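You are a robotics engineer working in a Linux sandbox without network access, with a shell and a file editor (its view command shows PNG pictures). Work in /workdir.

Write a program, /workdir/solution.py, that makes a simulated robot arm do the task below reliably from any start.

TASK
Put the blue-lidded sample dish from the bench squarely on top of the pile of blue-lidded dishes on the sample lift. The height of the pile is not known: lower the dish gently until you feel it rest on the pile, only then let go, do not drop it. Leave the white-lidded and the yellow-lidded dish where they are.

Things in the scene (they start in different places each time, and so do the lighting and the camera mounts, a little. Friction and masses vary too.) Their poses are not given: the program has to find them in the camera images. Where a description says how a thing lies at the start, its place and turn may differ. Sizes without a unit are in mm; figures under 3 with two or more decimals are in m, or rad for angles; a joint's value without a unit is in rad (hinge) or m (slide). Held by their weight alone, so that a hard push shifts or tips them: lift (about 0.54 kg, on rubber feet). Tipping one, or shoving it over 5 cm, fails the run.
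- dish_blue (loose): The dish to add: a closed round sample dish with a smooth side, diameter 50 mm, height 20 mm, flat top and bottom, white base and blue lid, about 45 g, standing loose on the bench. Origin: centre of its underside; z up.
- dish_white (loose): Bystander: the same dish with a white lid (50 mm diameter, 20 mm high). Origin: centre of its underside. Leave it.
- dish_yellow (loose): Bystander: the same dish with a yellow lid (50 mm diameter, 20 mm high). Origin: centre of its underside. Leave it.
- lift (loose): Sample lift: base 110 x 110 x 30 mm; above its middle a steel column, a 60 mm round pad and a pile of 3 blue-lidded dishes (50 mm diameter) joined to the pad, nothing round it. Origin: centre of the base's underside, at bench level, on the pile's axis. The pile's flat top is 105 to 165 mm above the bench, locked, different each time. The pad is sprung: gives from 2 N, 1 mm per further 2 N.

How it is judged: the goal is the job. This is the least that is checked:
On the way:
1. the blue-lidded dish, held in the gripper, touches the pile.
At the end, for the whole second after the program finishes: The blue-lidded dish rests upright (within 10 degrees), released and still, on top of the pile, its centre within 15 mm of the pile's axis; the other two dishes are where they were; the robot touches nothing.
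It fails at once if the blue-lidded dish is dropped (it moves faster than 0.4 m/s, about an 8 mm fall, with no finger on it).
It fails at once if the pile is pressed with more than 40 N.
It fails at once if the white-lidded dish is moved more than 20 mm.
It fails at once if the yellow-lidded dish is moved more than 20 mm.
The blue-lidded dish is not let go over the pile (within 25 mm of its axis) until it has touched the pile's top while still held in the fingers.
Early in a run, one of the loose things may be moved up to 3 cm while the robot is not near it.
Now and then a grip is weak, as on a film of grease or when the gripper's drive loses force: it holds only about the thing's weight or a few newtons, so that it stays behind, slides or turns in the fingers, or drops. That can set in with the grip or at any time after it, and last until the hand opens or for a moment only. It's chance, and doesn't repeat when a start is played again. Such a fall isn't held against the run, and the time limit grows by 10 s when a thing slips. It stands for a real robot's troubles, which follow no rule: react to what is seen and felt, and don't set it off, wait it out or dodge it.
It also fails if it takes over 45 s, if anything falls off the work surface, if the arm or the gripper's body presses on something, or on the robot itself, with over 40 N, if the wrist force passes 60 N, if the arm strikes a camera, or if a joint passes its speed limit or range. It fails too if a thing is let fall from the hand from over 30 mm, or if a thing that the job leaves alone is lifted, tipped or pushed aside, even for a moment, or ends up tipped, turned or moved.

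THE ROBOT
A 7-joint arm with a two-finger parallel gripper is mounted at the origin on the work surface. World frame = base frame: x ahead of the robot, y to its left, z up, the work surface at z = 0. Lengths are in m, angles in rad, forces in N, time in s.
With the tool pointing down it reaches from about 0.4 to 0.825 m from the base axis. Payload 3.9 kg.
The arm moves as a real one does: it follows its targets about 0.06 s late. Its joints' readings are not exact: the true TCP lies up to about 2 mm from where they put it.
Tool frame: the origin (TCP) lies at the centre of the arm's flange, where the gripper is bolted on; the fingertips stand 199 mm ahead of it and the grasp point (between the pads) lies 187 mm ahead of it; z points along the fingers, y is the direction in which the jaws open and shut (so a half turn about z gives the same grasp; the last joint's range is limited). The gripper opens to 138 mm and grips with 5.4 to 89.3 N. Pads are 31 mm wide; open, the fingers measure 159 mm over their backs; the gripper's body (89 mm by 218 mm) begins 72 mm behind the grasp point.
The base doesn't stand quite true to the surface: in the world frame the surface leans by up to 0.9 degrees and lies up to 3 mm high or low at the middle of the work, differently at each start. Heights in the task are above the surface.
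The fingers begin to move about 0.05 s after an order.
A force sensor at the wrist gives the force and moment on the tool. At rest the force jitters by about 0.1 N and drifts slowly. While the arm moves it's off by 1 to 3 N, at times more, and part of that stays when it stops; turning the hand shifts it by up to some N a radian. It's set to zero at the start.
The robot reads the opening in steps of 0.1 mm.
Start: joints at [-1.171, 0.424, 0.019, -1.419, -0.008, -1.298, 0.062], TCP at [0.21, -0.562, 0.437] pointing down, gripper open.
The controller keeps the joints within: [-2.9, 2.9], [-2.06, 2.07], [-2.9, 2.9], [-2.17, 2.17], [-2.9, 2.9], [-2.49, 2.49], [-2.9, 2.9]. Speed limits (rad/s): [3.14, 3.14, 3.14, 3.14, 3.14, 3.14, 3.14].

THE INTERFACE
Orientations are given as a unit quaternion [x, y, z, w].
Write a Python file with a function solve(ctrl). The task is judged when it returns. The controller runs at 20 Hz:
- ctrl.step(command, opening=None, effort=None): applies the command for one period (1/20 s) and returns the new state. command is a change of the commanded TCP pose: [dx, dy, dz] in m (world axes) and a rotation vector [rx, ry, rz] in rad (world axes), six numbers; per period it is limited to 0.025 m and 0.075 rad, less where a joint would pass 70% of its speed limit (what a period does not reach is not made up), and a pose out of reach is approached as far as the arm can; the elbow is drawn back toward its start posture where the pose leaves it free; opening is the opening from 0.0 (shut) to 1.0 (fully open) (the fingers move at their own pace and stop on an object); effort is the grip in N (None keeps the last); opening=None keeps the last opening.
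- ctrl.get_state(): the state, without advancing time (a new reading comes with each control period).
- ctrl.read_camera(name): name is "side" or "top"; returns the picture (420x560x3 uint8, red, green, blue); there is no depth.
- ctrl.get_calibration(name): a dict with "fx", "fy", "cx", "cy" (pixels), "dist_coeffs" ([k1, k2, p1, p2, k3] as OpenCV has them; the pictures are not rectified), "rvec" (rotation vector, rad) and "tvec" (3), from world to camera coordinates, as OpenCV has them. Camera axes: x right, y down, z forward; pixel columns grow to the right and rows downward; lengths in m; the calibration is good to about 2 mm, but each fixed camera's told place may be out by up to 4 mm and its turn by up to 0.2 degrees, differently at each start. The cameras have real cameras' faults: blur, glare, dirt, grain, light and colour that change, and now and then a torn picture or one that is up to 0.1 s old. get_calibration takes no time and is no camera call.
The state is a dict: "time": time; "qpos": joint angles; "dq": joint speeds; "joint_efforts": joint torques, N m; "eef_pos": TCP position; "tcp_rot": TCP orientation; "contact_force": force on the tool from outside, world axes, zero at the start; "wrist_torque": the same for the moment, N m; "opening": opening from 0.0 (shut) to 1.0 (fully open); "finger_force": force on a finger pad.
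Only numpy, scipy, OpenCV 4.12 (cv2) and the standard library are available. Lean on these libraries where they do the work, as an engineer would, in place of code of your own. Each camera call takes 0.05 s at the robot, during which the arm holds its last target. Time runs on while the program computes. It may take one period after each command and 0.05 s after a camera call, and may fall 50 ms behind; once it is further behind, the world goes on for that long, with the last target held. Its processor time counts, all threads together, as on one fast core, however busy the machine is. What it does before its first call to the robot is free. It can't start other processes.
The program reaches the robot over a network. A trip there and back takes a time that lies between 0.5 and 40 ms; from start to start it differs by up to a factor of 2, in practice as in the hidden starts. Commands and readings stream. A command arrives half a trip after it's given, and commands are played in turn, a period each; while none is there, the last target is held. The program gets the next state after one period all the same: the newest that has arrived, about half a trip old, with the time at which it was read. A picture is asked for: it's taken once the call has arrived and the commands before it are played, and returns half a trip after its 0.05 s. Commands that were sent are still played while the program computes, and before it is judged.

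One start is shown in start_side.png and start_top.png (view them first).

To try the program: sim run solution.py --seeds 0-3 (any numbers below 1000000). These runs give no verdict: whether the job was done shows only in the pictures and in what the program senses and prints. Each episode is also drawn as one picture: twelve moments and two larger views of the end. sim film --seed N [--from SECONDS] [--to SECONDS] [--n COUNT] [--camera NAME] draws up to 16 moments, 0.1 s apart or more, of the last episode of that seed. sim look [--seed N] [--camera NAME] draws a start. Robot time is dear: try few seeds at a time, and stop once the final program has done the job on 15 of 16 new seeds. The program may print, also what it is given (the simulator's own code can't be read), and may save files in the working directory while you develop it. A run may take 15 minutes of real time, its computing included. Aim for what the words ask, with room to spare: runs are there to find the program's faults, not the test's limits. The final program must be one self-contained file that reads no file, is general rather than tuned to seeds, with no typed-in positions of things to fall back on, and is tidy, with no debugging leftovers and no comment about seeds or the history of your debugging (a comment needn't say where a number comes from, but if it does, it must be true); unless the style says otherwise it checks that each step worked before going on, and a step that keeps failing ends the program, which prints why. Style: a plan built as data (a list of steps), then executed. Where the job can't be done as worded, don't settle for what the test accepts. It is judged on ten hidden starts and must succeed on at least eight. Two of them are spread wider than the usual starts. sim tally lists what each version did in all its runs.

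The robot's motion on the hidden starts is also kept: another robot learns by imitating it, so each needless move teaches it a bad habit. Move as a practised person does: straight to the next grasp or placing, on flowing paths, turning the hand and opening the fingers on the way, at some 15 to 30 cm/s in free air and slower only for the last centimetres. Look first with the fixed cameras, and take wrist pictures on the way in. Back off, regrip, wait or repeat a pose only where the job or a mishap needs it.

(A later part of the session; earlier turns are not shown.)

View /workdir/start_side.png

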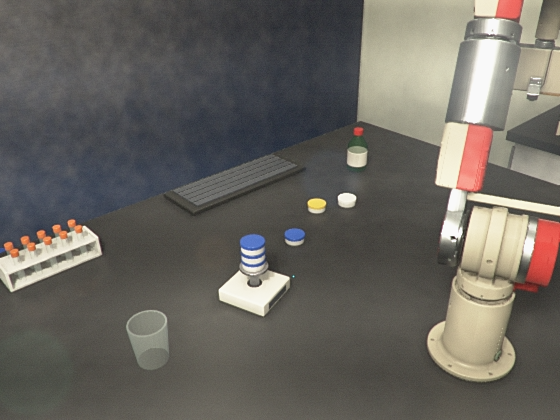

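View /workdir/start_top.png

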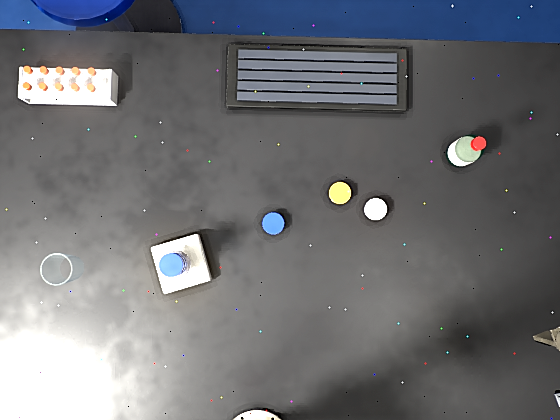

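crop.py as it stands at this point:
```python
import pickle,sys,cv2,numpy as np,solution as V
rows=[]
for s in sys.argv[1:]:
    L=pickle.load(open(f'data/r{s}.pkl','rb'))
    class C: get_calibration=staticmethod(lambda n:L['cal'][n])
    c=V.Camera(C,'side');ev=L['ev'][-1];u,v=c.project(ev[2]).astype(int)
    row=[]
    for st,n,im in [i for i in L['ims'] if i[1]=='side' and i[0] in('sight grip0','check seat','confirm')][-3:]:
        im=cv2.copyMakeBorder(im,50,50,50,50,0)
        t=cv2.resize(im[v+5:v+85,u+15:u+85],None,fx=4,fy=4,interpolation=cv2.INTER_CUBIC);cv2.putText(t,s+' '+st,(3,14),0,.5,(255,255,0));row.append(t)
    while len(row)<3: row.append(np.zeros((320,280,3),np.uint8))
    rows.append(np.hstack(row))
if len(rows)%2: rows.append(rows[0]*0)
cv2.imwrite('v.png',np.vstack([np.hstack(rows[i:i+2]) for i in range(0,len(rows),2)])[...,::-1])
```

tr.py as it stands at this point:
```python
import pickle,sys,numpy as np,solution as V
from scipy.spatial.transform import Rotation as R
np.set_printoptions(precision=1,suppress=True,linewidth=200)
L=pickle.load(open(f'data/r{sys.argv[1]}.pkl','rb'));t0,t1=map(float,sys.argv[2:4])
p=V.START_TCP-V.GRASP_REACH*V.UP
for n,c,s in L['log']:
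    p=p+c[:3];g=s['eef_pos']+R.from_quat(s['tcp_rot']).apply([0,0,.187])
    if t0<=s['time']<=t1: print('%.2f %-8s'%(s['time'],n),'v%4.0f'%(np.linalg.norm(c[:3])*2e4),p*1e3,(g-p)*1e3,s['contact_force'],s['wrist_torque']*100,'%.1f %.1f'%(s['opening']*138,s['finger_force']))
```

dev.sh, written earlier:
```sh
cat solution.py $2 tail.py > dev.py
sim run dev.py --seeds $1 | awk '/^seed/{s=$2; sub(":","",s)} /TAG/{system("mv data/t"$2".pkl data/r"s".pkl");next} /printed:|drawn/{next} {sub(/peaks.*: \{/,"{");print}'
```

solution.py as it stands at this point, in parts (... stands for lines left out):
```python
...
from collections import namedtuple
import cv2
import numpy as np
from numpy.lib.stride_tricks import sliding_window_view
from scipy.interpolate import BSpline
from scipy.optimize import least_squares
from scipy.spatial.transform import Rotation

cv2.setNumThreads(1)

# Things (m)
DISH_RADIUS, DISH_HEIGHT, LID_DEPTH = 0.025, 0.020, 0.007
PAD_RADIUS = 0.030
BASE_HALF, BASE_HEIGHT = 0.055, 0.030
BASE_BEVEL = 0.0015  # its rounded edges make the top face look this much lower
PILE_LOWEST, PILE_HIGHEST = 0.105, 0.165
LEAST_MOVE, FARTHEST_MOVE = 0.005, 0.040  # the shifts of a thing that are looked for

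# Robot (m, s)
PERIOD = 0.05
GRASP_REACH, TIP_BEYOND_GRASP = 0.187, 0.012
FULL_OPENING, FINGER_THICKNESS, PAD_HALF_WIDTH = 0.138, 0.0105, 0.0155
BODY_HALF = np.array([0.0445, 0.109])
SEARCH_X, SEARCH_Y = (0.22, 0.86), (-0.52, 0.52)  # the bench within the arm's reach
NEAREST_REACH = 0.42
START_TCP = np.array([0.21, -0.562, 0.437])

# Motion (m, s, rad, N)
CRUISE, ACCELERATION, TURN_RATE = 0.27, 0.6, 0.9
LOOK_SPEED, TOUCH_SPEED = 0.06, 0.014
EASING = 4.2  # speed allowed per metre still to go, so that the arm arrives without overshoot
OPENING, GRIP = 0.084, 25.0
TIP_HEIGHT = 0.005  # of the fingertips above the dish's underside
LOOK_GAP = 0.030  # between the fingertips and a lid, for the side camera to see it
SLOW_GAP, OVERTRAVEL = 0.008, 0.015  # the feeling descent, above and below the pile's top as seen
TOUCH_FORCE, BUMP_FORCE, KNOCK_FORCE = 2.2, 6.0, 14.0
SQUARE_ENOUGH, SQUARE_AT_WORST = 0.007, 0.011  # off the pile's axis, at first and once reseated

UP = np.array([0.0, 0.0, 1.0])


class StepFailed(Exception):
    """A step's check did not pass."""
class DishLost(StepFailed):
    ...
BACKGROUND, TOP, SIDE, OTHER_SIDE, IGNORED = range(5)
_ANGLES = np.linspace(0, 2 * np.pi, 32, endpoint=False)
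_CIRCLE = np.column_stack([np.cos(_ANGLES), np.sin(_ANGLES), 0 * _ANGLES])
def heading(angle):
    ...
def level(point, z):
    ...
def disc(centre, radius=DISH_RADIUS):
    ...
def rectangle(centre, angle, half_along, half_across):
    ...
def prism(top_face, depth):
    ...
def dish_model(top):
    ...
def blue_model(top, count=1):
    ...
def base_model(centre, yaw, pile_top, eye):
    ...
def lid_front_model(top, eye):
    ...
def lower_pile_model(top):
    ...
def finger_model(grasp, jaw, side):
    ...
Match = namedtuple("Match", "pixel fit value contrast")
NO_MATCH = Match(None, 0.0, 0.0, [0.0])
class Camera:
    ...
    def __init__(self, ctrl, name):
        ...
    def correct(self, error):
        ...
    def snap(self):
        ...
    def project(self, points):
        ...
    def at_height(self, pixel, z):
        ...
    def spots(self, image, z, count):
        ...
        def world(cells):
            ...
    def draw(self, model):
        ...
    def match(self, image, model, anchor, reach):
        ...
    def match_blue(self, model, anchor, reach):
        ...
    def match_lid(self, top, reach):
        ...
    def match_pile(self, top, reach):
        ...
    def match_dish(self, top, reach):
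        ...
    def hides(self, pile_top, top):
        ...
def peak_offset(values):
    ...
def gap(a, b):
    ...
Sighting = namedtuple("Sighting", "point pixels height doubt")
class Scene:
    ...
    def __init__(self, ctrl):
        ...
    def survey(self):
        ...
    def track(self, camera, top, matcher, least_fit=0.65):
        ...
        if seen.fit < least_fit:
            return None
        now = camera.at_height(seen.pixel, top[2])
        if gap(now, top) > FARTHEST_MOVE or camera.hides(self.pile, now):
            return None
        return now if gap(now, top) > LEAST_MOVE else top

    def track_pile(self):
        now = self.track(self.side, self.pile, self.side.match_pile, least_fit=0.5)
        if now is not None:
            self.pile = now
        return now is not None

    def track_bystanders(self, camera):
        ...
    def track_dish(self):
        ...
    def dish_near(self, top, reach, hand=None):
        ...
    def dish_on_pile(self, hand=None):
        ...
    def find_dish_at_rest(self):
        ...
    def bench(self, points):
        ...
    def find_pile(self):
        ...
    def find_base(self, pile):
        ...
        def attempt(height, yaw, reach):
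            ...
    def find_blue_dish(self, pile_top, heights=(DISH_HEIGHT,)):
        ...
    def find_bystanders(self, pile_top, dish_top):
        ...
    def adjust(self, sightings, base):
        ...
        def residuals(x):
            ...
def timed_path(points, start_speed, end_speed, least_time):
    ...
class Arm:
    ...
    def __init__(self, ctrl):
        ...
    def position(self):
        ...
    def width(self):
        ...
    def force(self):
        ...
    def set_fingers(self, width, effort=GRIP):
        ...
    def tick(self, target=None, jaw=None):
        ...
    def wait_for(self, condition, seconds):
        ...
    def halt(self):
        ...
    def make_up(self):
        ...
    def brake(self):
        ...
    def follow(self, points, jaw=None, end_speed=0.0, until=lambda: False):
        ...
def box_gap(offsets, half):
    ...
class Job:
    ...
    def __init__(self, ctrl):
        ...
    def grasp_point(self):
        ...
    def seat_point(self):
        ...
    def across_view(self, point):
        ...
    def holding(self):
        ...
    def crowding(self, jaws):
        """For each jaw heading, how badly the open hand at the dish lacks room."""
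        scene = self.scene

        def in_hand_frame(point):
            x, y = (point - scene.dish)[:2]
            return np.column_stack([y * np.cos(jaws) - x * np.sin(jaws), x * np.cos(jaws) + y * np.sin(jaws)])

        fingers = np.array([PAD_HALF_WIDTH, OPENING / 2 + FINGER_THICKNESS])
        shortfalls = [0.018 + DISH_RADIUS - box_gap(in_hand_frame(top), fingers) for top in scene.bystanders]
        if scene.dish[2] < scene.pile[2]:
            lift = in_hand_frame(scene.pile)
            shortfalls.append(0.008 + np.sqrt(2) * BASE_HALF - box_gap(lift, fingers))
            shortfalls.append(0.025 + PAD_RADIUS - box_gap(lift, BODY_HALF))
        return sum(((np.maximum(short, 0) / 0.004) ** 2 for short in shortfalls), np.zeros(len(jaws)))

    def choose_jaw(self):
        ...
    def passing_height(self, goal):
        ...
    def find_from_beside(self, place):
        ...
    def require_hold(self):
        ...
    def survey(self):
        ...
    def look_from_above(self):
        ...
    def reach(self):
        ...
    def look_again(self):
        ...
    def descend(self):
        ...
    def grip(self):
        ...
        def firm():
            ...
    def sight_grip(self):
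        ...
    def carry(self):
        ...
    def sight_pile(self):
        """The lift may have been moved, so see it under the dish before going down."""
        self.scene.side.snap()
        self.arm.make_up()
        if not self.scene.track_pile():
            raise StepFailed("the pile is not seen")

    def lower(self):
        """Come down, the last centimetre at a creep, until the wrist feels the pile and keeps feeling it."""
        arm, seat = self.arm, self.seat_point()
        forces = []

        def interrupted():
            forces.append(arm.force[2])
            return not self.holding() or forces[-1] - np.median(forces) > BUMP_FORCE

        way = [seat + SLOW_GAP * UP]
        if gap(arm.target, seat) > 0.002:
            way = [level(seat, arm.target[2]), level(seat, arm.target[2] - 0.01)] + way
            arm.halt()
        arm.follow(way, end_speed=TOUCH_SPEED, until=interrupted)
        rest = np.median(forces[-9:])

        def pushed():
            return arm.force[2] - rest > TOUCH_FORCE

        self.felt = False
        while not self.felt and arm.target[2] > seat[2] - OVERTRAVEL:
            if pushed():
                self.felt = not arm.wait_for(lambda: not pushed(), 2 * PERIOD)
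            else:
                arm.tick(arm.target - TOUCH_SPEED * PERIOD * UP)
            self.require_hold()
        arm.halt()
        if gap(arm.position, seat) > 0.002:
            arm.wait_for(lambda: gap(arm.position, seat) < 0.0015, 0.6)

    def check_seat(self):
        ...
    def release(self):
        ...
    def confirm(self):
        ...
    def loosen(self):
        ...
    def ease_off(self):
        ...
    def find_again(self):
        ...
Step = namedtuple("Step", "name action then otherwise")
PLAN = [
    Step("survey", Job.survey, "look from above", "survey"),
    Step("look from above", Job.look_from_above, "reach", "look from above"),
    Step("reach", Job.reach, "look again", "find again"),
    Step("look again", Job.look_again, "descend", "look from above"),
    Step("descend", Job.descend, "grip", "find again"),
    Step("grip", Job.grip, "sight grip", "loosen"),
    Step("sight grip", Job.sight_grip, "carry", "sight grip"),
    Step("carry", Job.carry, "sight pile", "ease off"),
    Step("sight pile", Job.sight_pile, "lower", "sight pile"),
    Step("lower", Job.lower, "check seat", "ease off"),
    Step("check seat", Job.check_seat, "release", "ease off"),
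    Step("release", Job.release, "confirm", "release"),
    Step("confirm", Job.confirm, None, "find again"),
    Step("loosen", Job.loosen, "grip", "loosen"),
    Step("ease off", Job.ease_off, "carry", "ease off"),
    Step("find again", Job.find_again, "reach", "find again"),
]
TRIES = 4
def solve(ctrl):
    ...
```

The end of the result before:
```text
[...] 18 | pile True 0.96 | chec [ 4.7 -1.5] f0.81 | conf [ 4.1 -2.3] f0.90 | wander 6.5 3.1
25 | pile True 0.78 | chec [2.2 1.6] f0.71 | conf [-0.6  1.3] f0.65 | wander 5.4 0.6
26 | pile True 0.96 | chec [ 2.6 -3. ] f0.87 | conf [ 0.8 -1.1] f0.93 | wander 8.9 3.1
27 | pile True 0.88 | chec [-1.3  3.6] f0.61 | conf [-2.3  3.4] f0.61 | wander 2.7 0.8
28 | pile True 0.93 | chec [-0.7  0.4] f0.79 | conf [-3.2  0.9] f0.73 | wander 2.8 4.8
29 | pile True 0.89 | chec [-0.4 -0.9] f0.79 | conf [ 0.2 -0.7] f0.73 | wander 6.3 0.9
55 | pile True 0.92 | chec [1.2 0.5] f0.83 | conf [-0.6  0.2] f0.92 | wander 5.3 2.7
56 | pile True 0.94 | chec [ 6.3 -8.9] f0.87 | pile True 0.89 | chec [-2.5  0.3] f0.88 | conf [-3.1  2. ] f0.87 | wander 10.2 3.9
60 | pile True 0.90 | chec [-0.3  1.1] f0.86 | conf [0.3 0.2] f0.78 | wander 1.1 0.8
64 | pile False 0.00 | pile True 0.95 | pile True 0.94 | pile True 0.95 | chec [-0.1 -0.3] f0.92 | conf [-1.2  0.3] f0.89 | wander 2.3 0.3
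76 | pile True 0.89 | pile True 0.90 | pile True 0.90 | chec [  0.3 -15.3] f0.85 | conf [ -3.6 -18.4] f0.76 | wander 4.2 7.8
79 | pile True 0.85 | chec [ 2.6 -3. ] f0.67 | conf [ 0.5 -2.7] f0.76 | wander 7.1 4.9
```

```bash
cd /workdir; python3 - <<'E'
s=open('solution.py').read()
def rep(a,b):
    global s
    assert a in s,a
    s=s.replace(a,b)
rep("def track_pile(self):",'def track_pile(self, least_fit=0.75):')
rep("self.side.match_pile, least_fit=0.5)","self.side.match_pile, least_fit)")
rep("if not self.scene.track_pile():","if not self.scene.track_pile(least_fit=0.5):")
rep("0.007, 0.011","0.007, 0.012")
open('solution.py','w').write(s)
E
mkdir -p old; mv data/r*.pkl old/; for s in 76 56 79 60 42; do sh dev.sh $s-$s | grep -v "^1 run"; done; python3 d3.py; python3 crop.py 76 56 79 60 42; python3 tr.py 76 1.4 2.9;python3 tr.py 76 6 8.7
```

View /workdir/v.png

```text
seed 76: ran (10.97 s, 0.07 s of it while the program computed)
  {'wrist_N': 3.46, 'joint_speed': 0.19}
      0.00 survey pile [564.1 375.7 156.3] dish [ 434.6 -361.1   21.4] by [[456.0, -142.0], [476.0, -9.0]]
      2.17 reach jaw -132
      2.17 look again pile [565.6 391.4 156.3] dish [ 434.6 -361.1   21.4] by [[456.0, -142.0], [476.0, -9.0]]
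      3.19 sight grip  inhand [-0.2 -0.9  3. ] w 49.7 ff 25.2
      8.49 lower pos-seat [ 0.1 -0.  -2.1] F 3.9 felt True
      8.49 check seat [-2.4 -0.4]
    The dish is on the pile, about 3 mm from its axis.
      9.57 confirm [-3.  -1.7]
      end 9.6583
seed 56: ran (13.67 s, 0.12 s of it while the program computed)
  {'wrist_N': 4.09, 'joint_speed': 0.16}
      0.00 survey pile [567.6 128.  118.2] dish [ 521.7 -224.9   19.5] by [[554.0, -28.0], [558.0, -301.0]]
      2.79 reach jaw -132
      2.79 look again pile [567.6 128.  118.2] dish [ 517.9 -245.2   19.5] by [[554.0, -28.0], [558.0, -301.0]]
    look again: things have moved
      3.43 reach jaw -132
      4.62 sight grip  inhand [ 0.1 -0.1  2.8] w 49.7 ff 25.0
      8.72 lower pos-seat [ 0.2 -0.1 -3.7] F 3.7 felt True
      8.72 check seat [ 4.6 -6.8]
    check seat: the dish sits 8 mm off the pile's axis
      11.16 lower pos-seat [ 0.3 -0.5 -0.2] F 4.2 felt True
      11.16 check seat [-0.6 -0.1]
    The dish is on the pile, about 1 mm from its axis.
      12.26 confirm [-0.8  1. ]
      end 12.3583
seed 79: ran (10.74 s, 0.07 s of it while the program computed)
  {'wrist_N': 4.52, 'joint_speed': 0.15}
      0.00 survey pile [607.3 241.2 153.8] dish [ 574.3 -392.7   23.6] by [[481.0, -169.0], [478.0, 11.0]]
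      2.52 reach jaw -133
      3.60 sight grip pile [593.7 217.6 153.8] dish [ 574.3 -392.7   23.6] by [[481.0, -169.0], [478.0, 11.0]] inhand [0.9 1.7 2.7] w 49.6 ff 25.0
      8.26 lower pos-seat [ 0.1  0.1 -0.8] F 4.1 felt True
      8.26 check seat [-0.8  1.2]
    The dish is on the pile, about 1 mm from its axis.
      9.34 confirm [-0.9  0.7]
      end 9.425
seed 60: ran (11.08 s)
  {'wrist_N': 3.49, 'joint_speed': 0.22}
      0.00 survey pile [629.1 242.2 132.3] dish [552.  104.3  18.7] by [[588.0, -314.0], [491.0, -178.0]]
      4.35 reach jaw -160
      4.35 look again pile [631.4 260.  132.3] dish [552.  104.3  18.7] by [[588.0, -314.0], [491.0, -178.0]]
      5.43 sight grip  inhand [1.4 0.5 3.1] w 49.7 ff 25.0
      8.60 lower pos-seat [ 0.3 -0.2  2.2] F 4.1 felt True
      8.60 check seat [1.2 0.5]
    The dish is on the pile, about 2 mm from its axis.
      9.68 confirm [-1.8  0.5]
      end 9.7667
seed 42: ran (10.61 s, 0.05 s of it while the program computed)
  {'wrist_N': 3.86, 'joint_speed': 0.17}
      0.00 survey pile [573.1 190.3 116.6] dish [ 571.3 -205.1   19.6] by [[479.0, -189.0], [568.0, 5.0]]
      2.92 reach jaw -129
      4.01 sight grip  inhand [1.4 1.1 2.9] w 49.6 ff 25.0
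      8.09 lower pos-seat [ 0.2  0.  -2.9] F 4.1 felt True
      8.09 check seat [-0.7  4.3]
    The dish is on the pile, about 2 mm from its axis.
      9.19 confirm [-1.  2.]
      end 9.2917
42 | pile False 0.68 | pile False 0.74 | pile False 0.72 | chec [-0.7  4.3] f0.61 | conf [-1.  2.] f0.53 | wander 5.9 0.3
56 | pile True 0.94 | chec [ 4.6 -6.8] f0.88 | pile True 0.88 | chec [-0.6 -0.1] f0.89 | conf [-0.8  1. ] f0.86 | wander 7.3 4.8
60 | pile True 0.90 | chec [1.2 0.5] f0.85 | conf [-1.8  0.5] f0.78 | wander 1.8 2.4
76 | pile True 0.92 | chec [-2.4 -0.4] f0.83 | conf [-3.  -1.7] f0.76 | wander 1.6 0.2
79 | pile True 0.85 | chec [-0.8  1.2] f0.68 | conf [-0.9  0.7] f0.77 | wander 6.1 1.2
1.42 reach    v 272 [ 384.4 -406.   125. ] [-11.5 -11.4  16.6] [-0.2 -0.2 -1. ] [ 5.4 -0.7 -1.4] 84.0 0.0
1.47 reach    v 271 [ 392.9 -398.4  117.7] [-11.3 -11.3  16.9] [-1.3  0.6 -0.2] [ 3.   0.1 -0.2] 84.0 0.0
1.52 reach    v 250 [ 400.6 -391.5  110.7] [-10.4 -10.6  16.7] [-1.  -0.3 -0.9] [ 2.2 -0.4 -0.2] 84.0 0.0
1.57 reach    v 220 [ 407.3 -385.5  104.3] [-8.7 -9.  15.8] [ 0.2 -0.1 -0.2] [ 2.9 -0.6  0.1] 84.0 0.0
1.62 reach    v 189 [ 412.9 -380.5   98.6] [-6.2 -6.6 14.6] [-0.4  0.6 -0.3] [ 4.8 -1.2 -1.4] 84.0 0.0
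1.67 reach    v 159 [ 417.5 -376.4   93.6] [-2.9 -3.4 13.3] [ 2.   1.1 -0.3] [ 17.9 -11.6   0.5] 84.0 0.0
1.72 reach    v 133 [ 421.3 -373.    89.3] [-1.1 -1.9 11.5] [ 1.5  0.7 -0.1] [ 16.8 -14.5   1.3] 84.0 0.0
1.77 reach    v 111 [ 424.3 -370.3   85.5] [-1.7 -2.2  9.7] [ 0.1  0.2 -0.4] [ 3.1  0.6 -2.3] 84.0 0.0
1.82 reach    v  94 [ 426.8 -368.1   82.1] [-1.9 -2.2  8.2] [-0.3 -0.1  0. ] [ 3.5 -0.5 -0.1] 84.0 0.0
1.87 reach    v  80 [ 428.8 -366.3   79.2] [-1.4 -1.8  6.9] [-0.4  0.9 -0.1] [ 6.  -3.5 -0.6] 84.0 0.0
1.92 reach    v  69 [ 430.4 -364.9   76.5] [-1.3 -1.6  5.9] [-0.   1.   0.3] [ 5.3 -2.5 -0.2] 84.0 0.0
1.97 reach    v  60 [ 431.7 -363.7   74. ] [-1.2 -1.5  5.1] [ 0.2  0.3 -0.7] [ 3.5  0.3 -0.7] 84.0 0.0
2.02 reach    v  54 [ 432.7 -362.8   71.7] [-0.9 -1.2  4.5] [ 0.  -0.3 -0.4] [ 3.3  0.6 -0. ] 84.0 0.0
2.07 reach    v  52 [ 433.6 -362.    69.4] [-0.4 -0.7  4.2] [-0.   0.2  0.2] [ 3.7 -0.  -0.5] 84.0 0.0
2.12 reach    v  57 [ 434.3 -361.4   66.7] [ 0.2 -0.1  4.4] [ 0.1  0.5 -0.3] [ 3.  -0.6 -0. ] 84.0 0.0
2.17 reach    v  66 [ 434.6 -361.1   63.4] [1.2 0.6 5.1] [0.1 0.2 0.5] [ 4.1 -2.7 -0.4] 84.0 0.0
2.29 descend  v  82 [ 434.6 -361.1   59.3] [0.6 1.5 3.6] [-0.   0.8 -1.1] [ 6.9  0.1 -0.9] 84.0 0.0
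2.34 descend  v 113 [ 434.6 -361.1   53.7] [-0.4  0.8  8.6] [-0.3 -0.3  3. ] [ 2.   4.3 -0.8] 84.0 0.0
2.39 descend  v 138 [ 434.6 -361.1   46.8] [-0.5  0.1 10.8] [-0.7 -0.   1. ] [1.6 1.1 0.5] 84.0 0.0
2.44 descend  v 121 [ 434.6 -361.1   40.7] [-0.2 -0.4 10.1] [-0.6 -0.3  0.4] [ 0.1  0.6 -0.3] 84.0 0.0
2.49 descend  v  98 [ 434.6 -361.1   35.8] [ 0.3 -0.6  8.1] [-0.2  0.4  0.2] [ 2.9 -2.2  0.7] 84.0 0.0
2.54 descend  v  79 [ 434.6 -361.1   31.9] [ 0.5 -0.6  6.1] [ 0.  -0.2 -0.6] [ 2.4 -2.1 -1. ] 84.0 0.0
2.59 descend  v  64 [ 434.6 -361.1   28.7] [ 0.2 -0.4  4.8] [-0.5  0.1 -0.4] [4.2 2.2 0.5] 84.0 0.0
2.64 descend  v  52 [ 434.6 -361.1   26.1] [ 0.2 -0.3  3.8] [-0.3 -0.4 -0.3] [ 3.2 -0.2 -0.8] 84.0 0.0
2.69 descend  v  42 [ 434.6 -361.1   24. ] [ 0.2 -0.3  3.1] [-0.1 -0.2 -0.5] [ 3.  -0.4 -0.2] 84.0 0.0
2.74 descend  v  34 [ 434.6 -361.1   22.3] [ 0.3 -0.2  2.6] [-0.   0.1 -0.4] [ 2.5 -1.2  0.3] 84.0 0.0
2.79 descend  v  27 [ 434.6 -361.1   20.9] [ 0.3 -0.2  2.2] [-0.1 -0.2 -0. ] [ 2.6 -1.  -1.1] 84.0 0.0
2.84 descend  v  22 [ 434.6 -361.1   19.8] [ 0.3 -0.2  1.9] [ 0.  -0.   0.2] [ 2.9 -0.9 -0.9] 84.0 0.0
2.89 descend  v  18 [ 434.6 -361.1   18.9] [ 0.3 -0.2  1.6] [-0.1  0.2  0.1] [ 3.1 -1.3  0.5] 84.0 0.0
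6.02 carry    v 269 [543.2 262.8 226.7] [ -5.2 -22.    0.2] [-0.5  0.1 -1. ] [ 3.6 -1.3 -1.7] 49.6 25.0
6.07 carry    v 269 [545.5 276.  228.8] [ -5.2 -22.1   0.5] [-0.4  0.9 -0.3] [ 1.1 -1.6 -0.8] 49.6 25.0
6.12 carry    v 269 [547.8 289.1 230.6] [ -5.1 -22.2   0.8] [ 1.4  0.3 -0.8] [ 4.2  0.1 -0.5] 49.6 25.0
6.17 carry    v 269 [550.1 302.3 232.1] [ -5.1 -22.3   1.3] [ 0.   0.3 -0.9] [ 2.2 -0.8 -0.9] 49.6 25.0
6.22 carry    v 269 [552.4 315.5 233.1] [ -5.  -22.4   2. ] [ 0.7  0.5 -1.4] [ 1.3  1.5 -0.8] 49.6 25.0
6.27 carry    v 263 [554.6 328.4 233.3] [ -4.9 -22.2   3.2] [-0.2  0.3 -1.1] [ 1.6 -0.3  0.2] 49.6 25.0
6.32 carry    v 235 [556.6 340.  232.8] [ -4.5 -20.5   4.4] [-0.5  0.2 -0.4] [ 4.5 -1.9 -1.7] 49.6 25.0
6.37 carry    v 205 [558.4 350.  231.9] [ -4.1 -17.8   5.1] [-0.5  0.8 -0.7] [ 7.9 -3.5 -0. ] 49.6 25.0
6.42 carry    v 175 [559.9 358.6 230.6] [ -4.2 -14.7   5.6] [-0.2  0.1 -1.2] [ 6.1 -1.1 -0.4] 49.6 25.0
6.47 carry    v 146 [561.1 365.6 229. ] [ -4.6 -11.2   6. ] [ 0.3  0.5 -0.6] [ 7.3 -3.2 -0.3] 49.6 25.0
6.52 carry    v 120 [562.1 371.3 227.3] [-5.4 -7.4  6.2] [1.1 0.2 0.4] [ 8.9 -2.9 -0.2] 49.6 25.0
6.57 carry    v 101 [562.9 375.9 225.5] [-6.4 -3.6  6.4] [-0.1 -0.7 -0.3] [4.2 0.3 0.4] 49.6 25.0
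6.62 carry    v  85 [563.5 379.6 223.5] [-6.4 -1.   6.1] [-0.9  2.1 -0.8] [23.   5.6 -0.9] 49.6 25.0
6.67 carry    v  73 [564.1 382.7 221.5] [-4.7 -1.5  5.7] [ 0.7 -0.6 -1.1] [-1.1 -4.2 -1.6] 49.6 25.0
6.72 carry    v  65 [564.5 385.2 219.5] [-3.5 -1.7  5.2] [ 0.4  1.3 -0.6] [ 7.  -1.4 -0.7] 49.6 25.0
6.77 carry    v  58 [564.8 387.2 217.4] [-2.8 -2.1  4.8] [ 0.2  0.9 -0.8] [ 5.9 -1.3 -1.2] 49.6 25.0
6.82 carry    v  55 [565.1 388.8 215.3] [-2.2 -2.7  4.4] [-0.2  0.3 -1.2] [3.1 2.4 0.7] 49.6 25.0
6.87 carry    v  54 [565.4 390.2 213. ] [-1.  -3.   4.3] [ 0.6 -0.1 -0.9] [ 6.  -1.9 -1.6] 49.6 25.0
6.92 carry    v  59 [565.5 391.3 210.3] [-0.  -3.5  4.6] [ 0.3  0.4 -0.5] [3.2 0.1 0.3] 49.6 25.0
6.97 carry    v  74 [565.7 392.1 206.7] [ 1.  -3.9  5.6] [-0.3  0.6 -0.3] [ 1.   1.7 -1. ] 49.6 25.0
7.02 carry    v  67 [565.7 392.3 203.3] [ 2.5 -3.8  6.5] [-0.5  0.  -0.8] [ 2.   1.4 -0.3] 49.6 25.0
7.14 lower    v  80 [565.7 392.3 199.3] [ 4.9 -1.3  6.8] [ 0.  -0.3 -1. ] [ 1.1 -2.6  0.4] 49.6 25.0
7.19 lower    v  80 [565.7 392.3 195.4] [ 4.4 -0.4 10. ] [-0.2  0.1  2.3] [ 1.4 -0.4 -0.9] 49.6 25.0
7.24 lower    v  65 [565.7 392.3 192.1] [3.8 0.3 9.1] [-0.3  0.2  0.6] [ 5.4 -0.8 -0.6] 49.6 25.0
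7.29 lower    v  53 [565.7 392.3 189.5] [2.6 0.4 6.3] [-0.6 -0.  -1.4] [ 5.2 -0.5 -0.2] 49.6 25.0
7.34 lower    v  43 [565.7 392.3 187.3] [1.4 0.1 4.6] [-0.1  0.1 -1.4] [ 3.2  2.6 -0.7] 49.6 25.0
7.39 lower    v  35 [565.7 392.3 185.6] [ 0.8 -0.2  3.8] [ 0.1  0.2 -0.9] [1.6 0.1 0.1] 49.6 25.0
7.44 lower    v  28 [565.7 392.3 184.2] [ 0.5 -0.3  3.1] [ 0.1  0.1 -0.8] [2.7 0.6 0.1] 49.6 25.0
7.49 lower    v  23 [565.7 392.3 183. ] [ 0.4 -0.1  2.5] [ 0.   0.2 -0.9] [ 3.6 -1.2  0.4] 49.6 25.0
7.54 lower    v  19 [565.7 392.3 182.1] [ 0.3 -0.   2.1] [-0.3 -0.1 -1. ] [ 2.6  0.2 -1.5] 49.6 25.0
7.59 lower    v  15 [565.7 392.3 181.3] [0.2 0.1 1.8] [-0.3 -0.3 -1.1] [ 3.  -2.3 -1. ] 49.6 25.0
7.64 lower    v  14 [565.7 392.3 180.6] [0.2 0.1 1.6] [-0.3 -0.  -0.5] [ 2.1  0.7 -0.1] 49.6 25.0
7.69 lower    v  14 [565.7 392.3 179.9] [0.1 0.1 1.5] [ 0.1  0.2 -1. ] [ 2.3 -1.4 -1. ] 49.6 25.0
7.74 lower    v  14 [565.7 392.3 179.2] [0.2 0.1 1.5] [-0.1  0.1 -0.6] [ 3.3 -0.9 -0.5] 49.6 25.0
7.79 lower    v  14 [565.7 392.3 178.5] [0.2 0.1 1.5] [-0.2  0.2 -0.5] [ 2.2 -0.8 -1.2] 49.6 25.0
7.84 lower    v  14 [565.7 392.3 177.8] [0.1 0.1 1.5] [-0.4 -0.2 -0.6] [2.3 0.5 0.3] 49.6 25.0
7.89 lower    v  14 [565.7 392.3 177.1] [0.1 0.1 1.4] [-0.3  0.  -0.8] [ 3.9 -0.3 -0.4] 49.6 25.0
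7.94 lower    v  14 [565.7 392.3 176.4] [0.1 0.  1.4] [-0.2 -0.1 -0.9] [ 2.3 -0.1 -0.3] 49.6 25.0
7.99 lower    v  14 [565.7 392.3 175.7] [0.1 0.  1.4] [-0.1  0.2 -0.5] [ 3.6 -1.   0.4] 49.6 25.0
8.04 lower    v  14 [565.7 392.3 175. ] [0.1 0.  1.3] [-0.1  0.2 -0.5] [ 2.  -0.2  0.6] 49.6 25.0
8.09 lower    v  14 [565.7 392.3 174.3] [0.1 0.  1.3] [ 0.3  0.2 -0.3] [ 4.4 -1.2  0.3] 49.6 25.0
8.14 lower    v  14 [565.7 392.3 173.6] [0.1 0.  1.3] [ 0.1  0.3 -0.3] [ 3.2 -1.9 -0.3] 49.6 25.0
8.19 lower    v  14 [565.7 392.3 172.9] [0.1 0.  1.3] [-0.1  0.1 -0.4] [ 3.7 -1.5  0.2] 49.6 25.0
8.24 lower    v  14 [565.7 392.3 172.2] [0.1 0.  1.3] [ 0.   0.4 -0.3] [ 3.5 -1.5  0.3] 49.6 25.0
8.29 lower    v  14 [565.7 392.3 171.5] [ 0.1 -0.   1.3] [ 0.1  0.3 -0.5] [ 3.9 -0.5  0.3] 49.6 25.0
8.34 lower    v  14 [565.7 392.3 170.8] [ 0.1 -0.   1.3] [-0.3  0.1  0.9] [ 2.9  1.9 -1.5] 49.6 25.0
8.39 lower    v  14 [565.7 392.3 170.1] [ 0.1 -0.   1.9] [-0.3  0.2  2.1] [ 3.9  1.9 -0.9] 49.6 25.0
8.44 lower    v   0 [565.7 392.3 170.1] [ 0.1 -0.   1.6] [-0.4  0.1  2.6] [ 2.8  4.  -1.8] 49.6 25.0
8.49 lower    v   0 [565.7 392.3 170.1] [ 0.1 -0.   1.1] [-0.4  0.   3. ] [ 4.7  4.7 -1.3] 49.6 25.0
8.62 release  v   0 [565.7 392.3 170.1] [ 0.1 -0.   1. ] [-0.3 -0.   3.5] [ 3.4  4.9 -0.5] 49.6 25.0
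8.68 release  v   0 [565.7 392.3 170.1] [ 0.2 -0.   0.8] [0.3 0.  0.6] [ 2.1 -2.3 -0.9] 51.6 0.0
```

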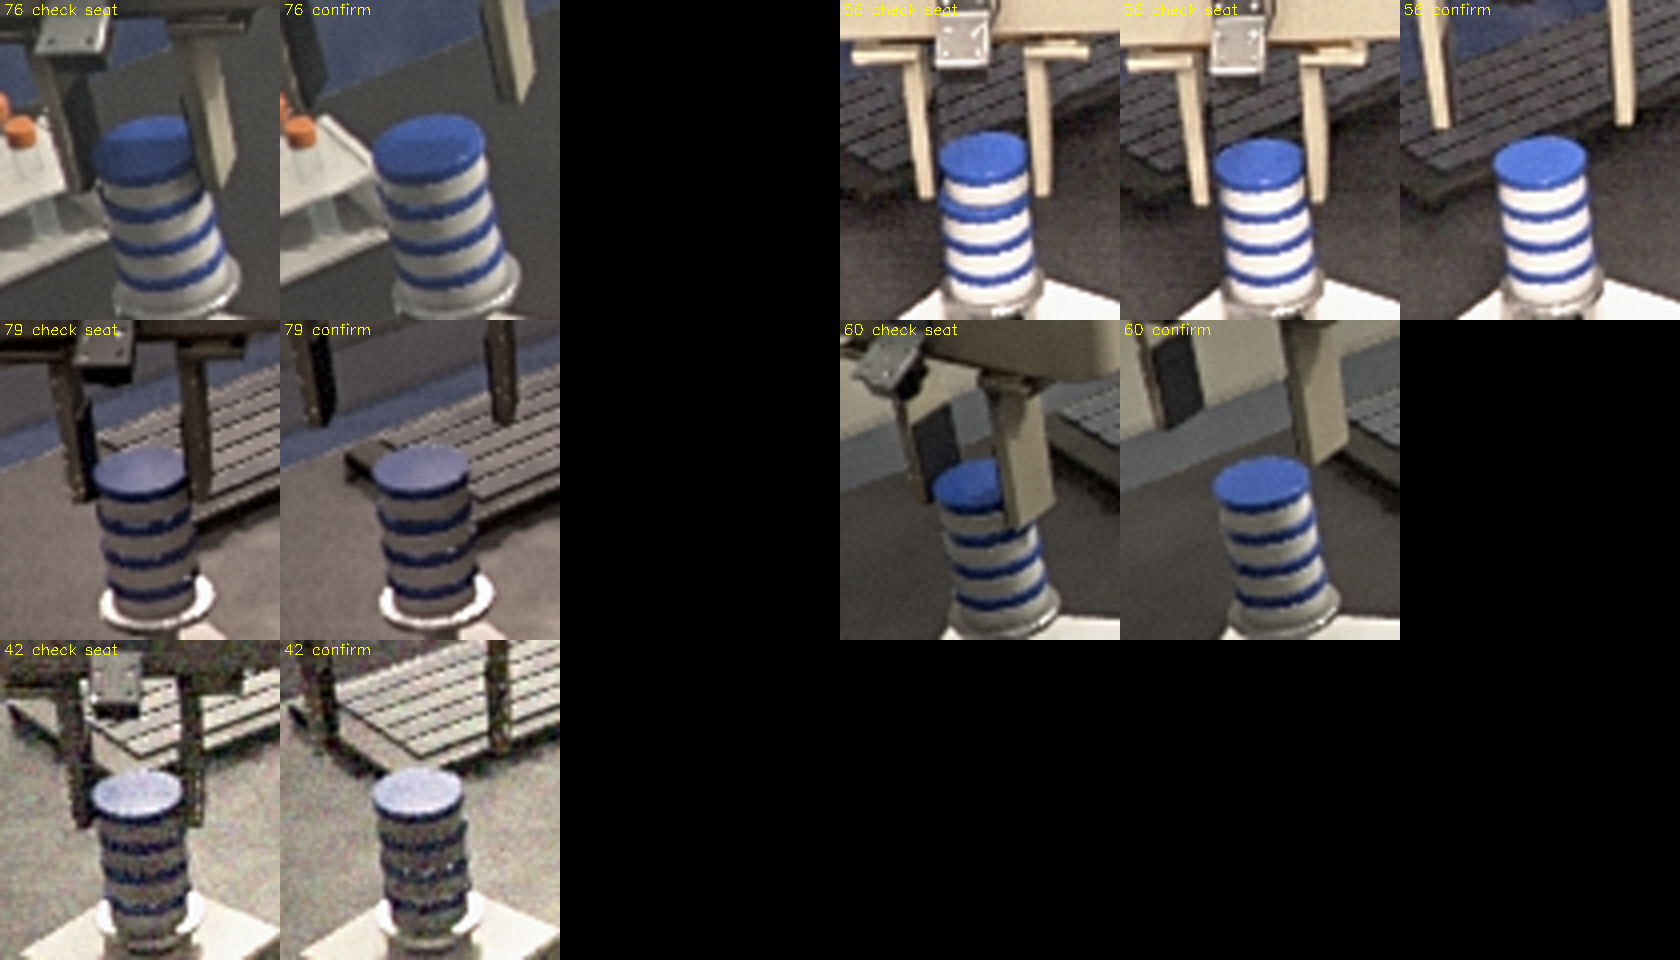

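```bash
cd /workdir; python3 - <<'E'
s=open('solution.py').read()
def rep(a,b):
    global s
    assert a in s,a
    s=s.replace(a,b)
rep("LOOK_SPEED, TOUCH_SPEED = 0.06","LOOK_SPEED, TOUCH_SPEED = 0.05")
rep("2.2, 6.0, 14.0","2.2, 6.5, 14.0")
rep('''        scene.track_pile()
''','''        if not scene.dish_above_pile():
            scene.track_pile()
''')
rep("if scene.dish[2] < scene.pile[2]:","if not scene.dish_above_pile():")
rep('''    def track_pile(''','''    def dish_above_pile(self):
        return self.dish[2] > self.pile[2]

    def track_pile(''')
rep('''        if gap(arm.position, seat) > 0.002:
            arm.wait_for(lambda: gap(arm.position, seat) < 0.0015, 0.6)
''','''        excess = arm.force[2] - rest - BUMP_FORCE
        if excess > 0:  # a pad that is pressed far down would toss the dish when it's let go
            arm.follow([arm.target + (excess + TOUCH_FORCE) / PAD_STIFFNESS * UP])
        if gap(arm.position, seat) > 0.002:
            arm.wait_for(lambda: gap(arm.position, seat) < 0.0015, 0.6)
''')
rep("PAD_RADIUS = 0.030\n","PAD_RADIUS, PAD_STIFFNESS = 0.030, 2000.0\n")
rep("# Things (m)","# Things (m, N/m)")
open('solution.py','w').write(s)
E
cat > f1.py <<'E'
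# the dish is left part way, unknown to the program
_c=Job.carry;_n=[0]
def _carry(j):
    _n[0]+=1
    if _n[0]>1: return _c(j)
    a=j.arm;p=a.target.copy();q=p+[-.09,.07,0]
    a.follow([p+.05*UP,q+.05*UP,q]);j.loosen();a.follow([q+.1*UP]);a.set_fingers(0);a.wait_for(lambda:a.width<.03,1);j.require_hold()
PLAN[:]=[s._replace(action=_carry) if s.name=='carry' else s for s in PLAN]
E
cat > f2.py <<'E'
# the dish is let go well off the axis; the pile is 12 mm higher than thought
_g=Job.sight_grip;_s=Job.check_seat;_n=[0,0]
def _sg(j):
    _g(j);_n[0]+=1
    if _n[0]==1: j.in_hand=j.in_hand+[.009,.011,.014]
def _cs(j):
    _n[1]+=1
    if _n[1]>1:_s(j)
    else: j.scene.side.snap()
PLAN[:]=[s._replace(action={'sight grip':_sg,'check seat':_cs}.get(s.name,s.action)) for s in PLAN]
E
cat > f3.py <<'E'
# the side camera never makes out the dish on the bench
def _td(s): s.dish_in_side_view=False
Scene.track_dish=_td
E
sh dev.sh 19-19 f1.py; sh dev.sh 23-23 f2.py; sh dev.sh 26-26 f3.py; ls -t pics/film* | head -3
```

```text
seed 19: ran (13.05 s, 0.05 s of it while the program computed)
  {'wrist_N': 41.86, 'joint_speed': 0.2}
      0.00 survey pile [633.6 229.9 137.9] dish [ 573.7 -262.1   20.1] by [[516.0, 13.0], [500.0, -167.0]]
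      2.76 reach jaw -128
      2.76 look again pile [604.4 231.2 137.9] dish [ 573.7 -262.1   20.1] by [[516.0, 13.0], [500.0, -167.0]]
      3.84 sight grip  inhand [3.6 4.8 2.8] w 49.6 ff 25.0
    carry: the hand ran into something
    ease off: the hand ran into something
      10.56 lower pos-seat [ 0.1  0.  -2.2] F 3.7 felt True
      10.56 check seat [-3.3  1.6]
    The dish is on the pile, about 4 mm from its axis.
      11.65 confirm [-4.3  0.3]
      end 11.7333
1 run
seed 23: ran (15.87 s, 0.05 s of it while the program computed)
  {'wrist_N': 12.94, 'joint_speed': 0.2}
      0.00 survey pile [624.4 302.1 143.3] dish [553.9  82.5  19.1] by [[530.0, -302.0], [530.0, -115.0]]
      3.69 reach jaw -120
      3.69 look again pile [610.6 292.7 143.3] dish [553.9  82.5  19.1] by [[530.0, -302.0], [530.0, -115.0]]
      4.72 sight grip  inhand [ 8.9  9.8 17.1] w 49.7 ff 25.2
      7.53 lower pos-seat [ 0.4 -0.2 11.1] F 8.1 felt True
      7.53 check seat [-7.9 -9.7]
      8.67 confirm [ -9.9 -11.4]
    confirm: the dish was left 15 mm off the pile's axis
      9.19 find again pile [610.6 292.7 143.3] dish [600.9 281.4 163.3] by [[530.0, -302.0], [530.0, -115.0]]
      9.67 reach jaw -120
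      10.79 sight grip  inhand [-0.1  0.3  2.8] w 49.7 ff 25.2
      11.53 sight pile pile [610.2 297.7 143.3] dish [600.9 281.4 163.3] by [[530.0, -302.0], [530.0, -115.0]]
      13.41 lower pos-seat [ 0.3 -0.2 -1.3] F 4.2 felt True
      13.41 check seat [-2.1  1.8]
    The dish is on the pile, about 3 mm from its axis.
      14.49 confirm [-3.1  0.6]
      end 14.5667
1 run
seed 26: ran (15.52 s)
  {'wrist_N': 4.2, 'joint_speed': 0.16}
      0.00 survey pile [532.3 163.6 124.9] dish [700.2 -99.4  19.8] by [[549.0, -267.0], [545.0, -140.0]]
      3.45 reach jaw -127
    look again: the dish is not seen from the side
      8.45 reach jaw -127
      9.48 sight grip  inhand [-0.2  1.2  2.7] w 49.6 ff 25.3
      13.04 lower pos-seat [ 0.2  0.1 -0.2] F 3.7 felt True
      13.04 check seat [ 1.4 -2.3]
    The dish is on the pile, about 1 mm from its axis.
      14.12 confirm [-0.7 -1. ]
      end 14.2083
1 run
pics/film_101_26.png
pics/film_100_23.png
pics/film_99_19.png
```

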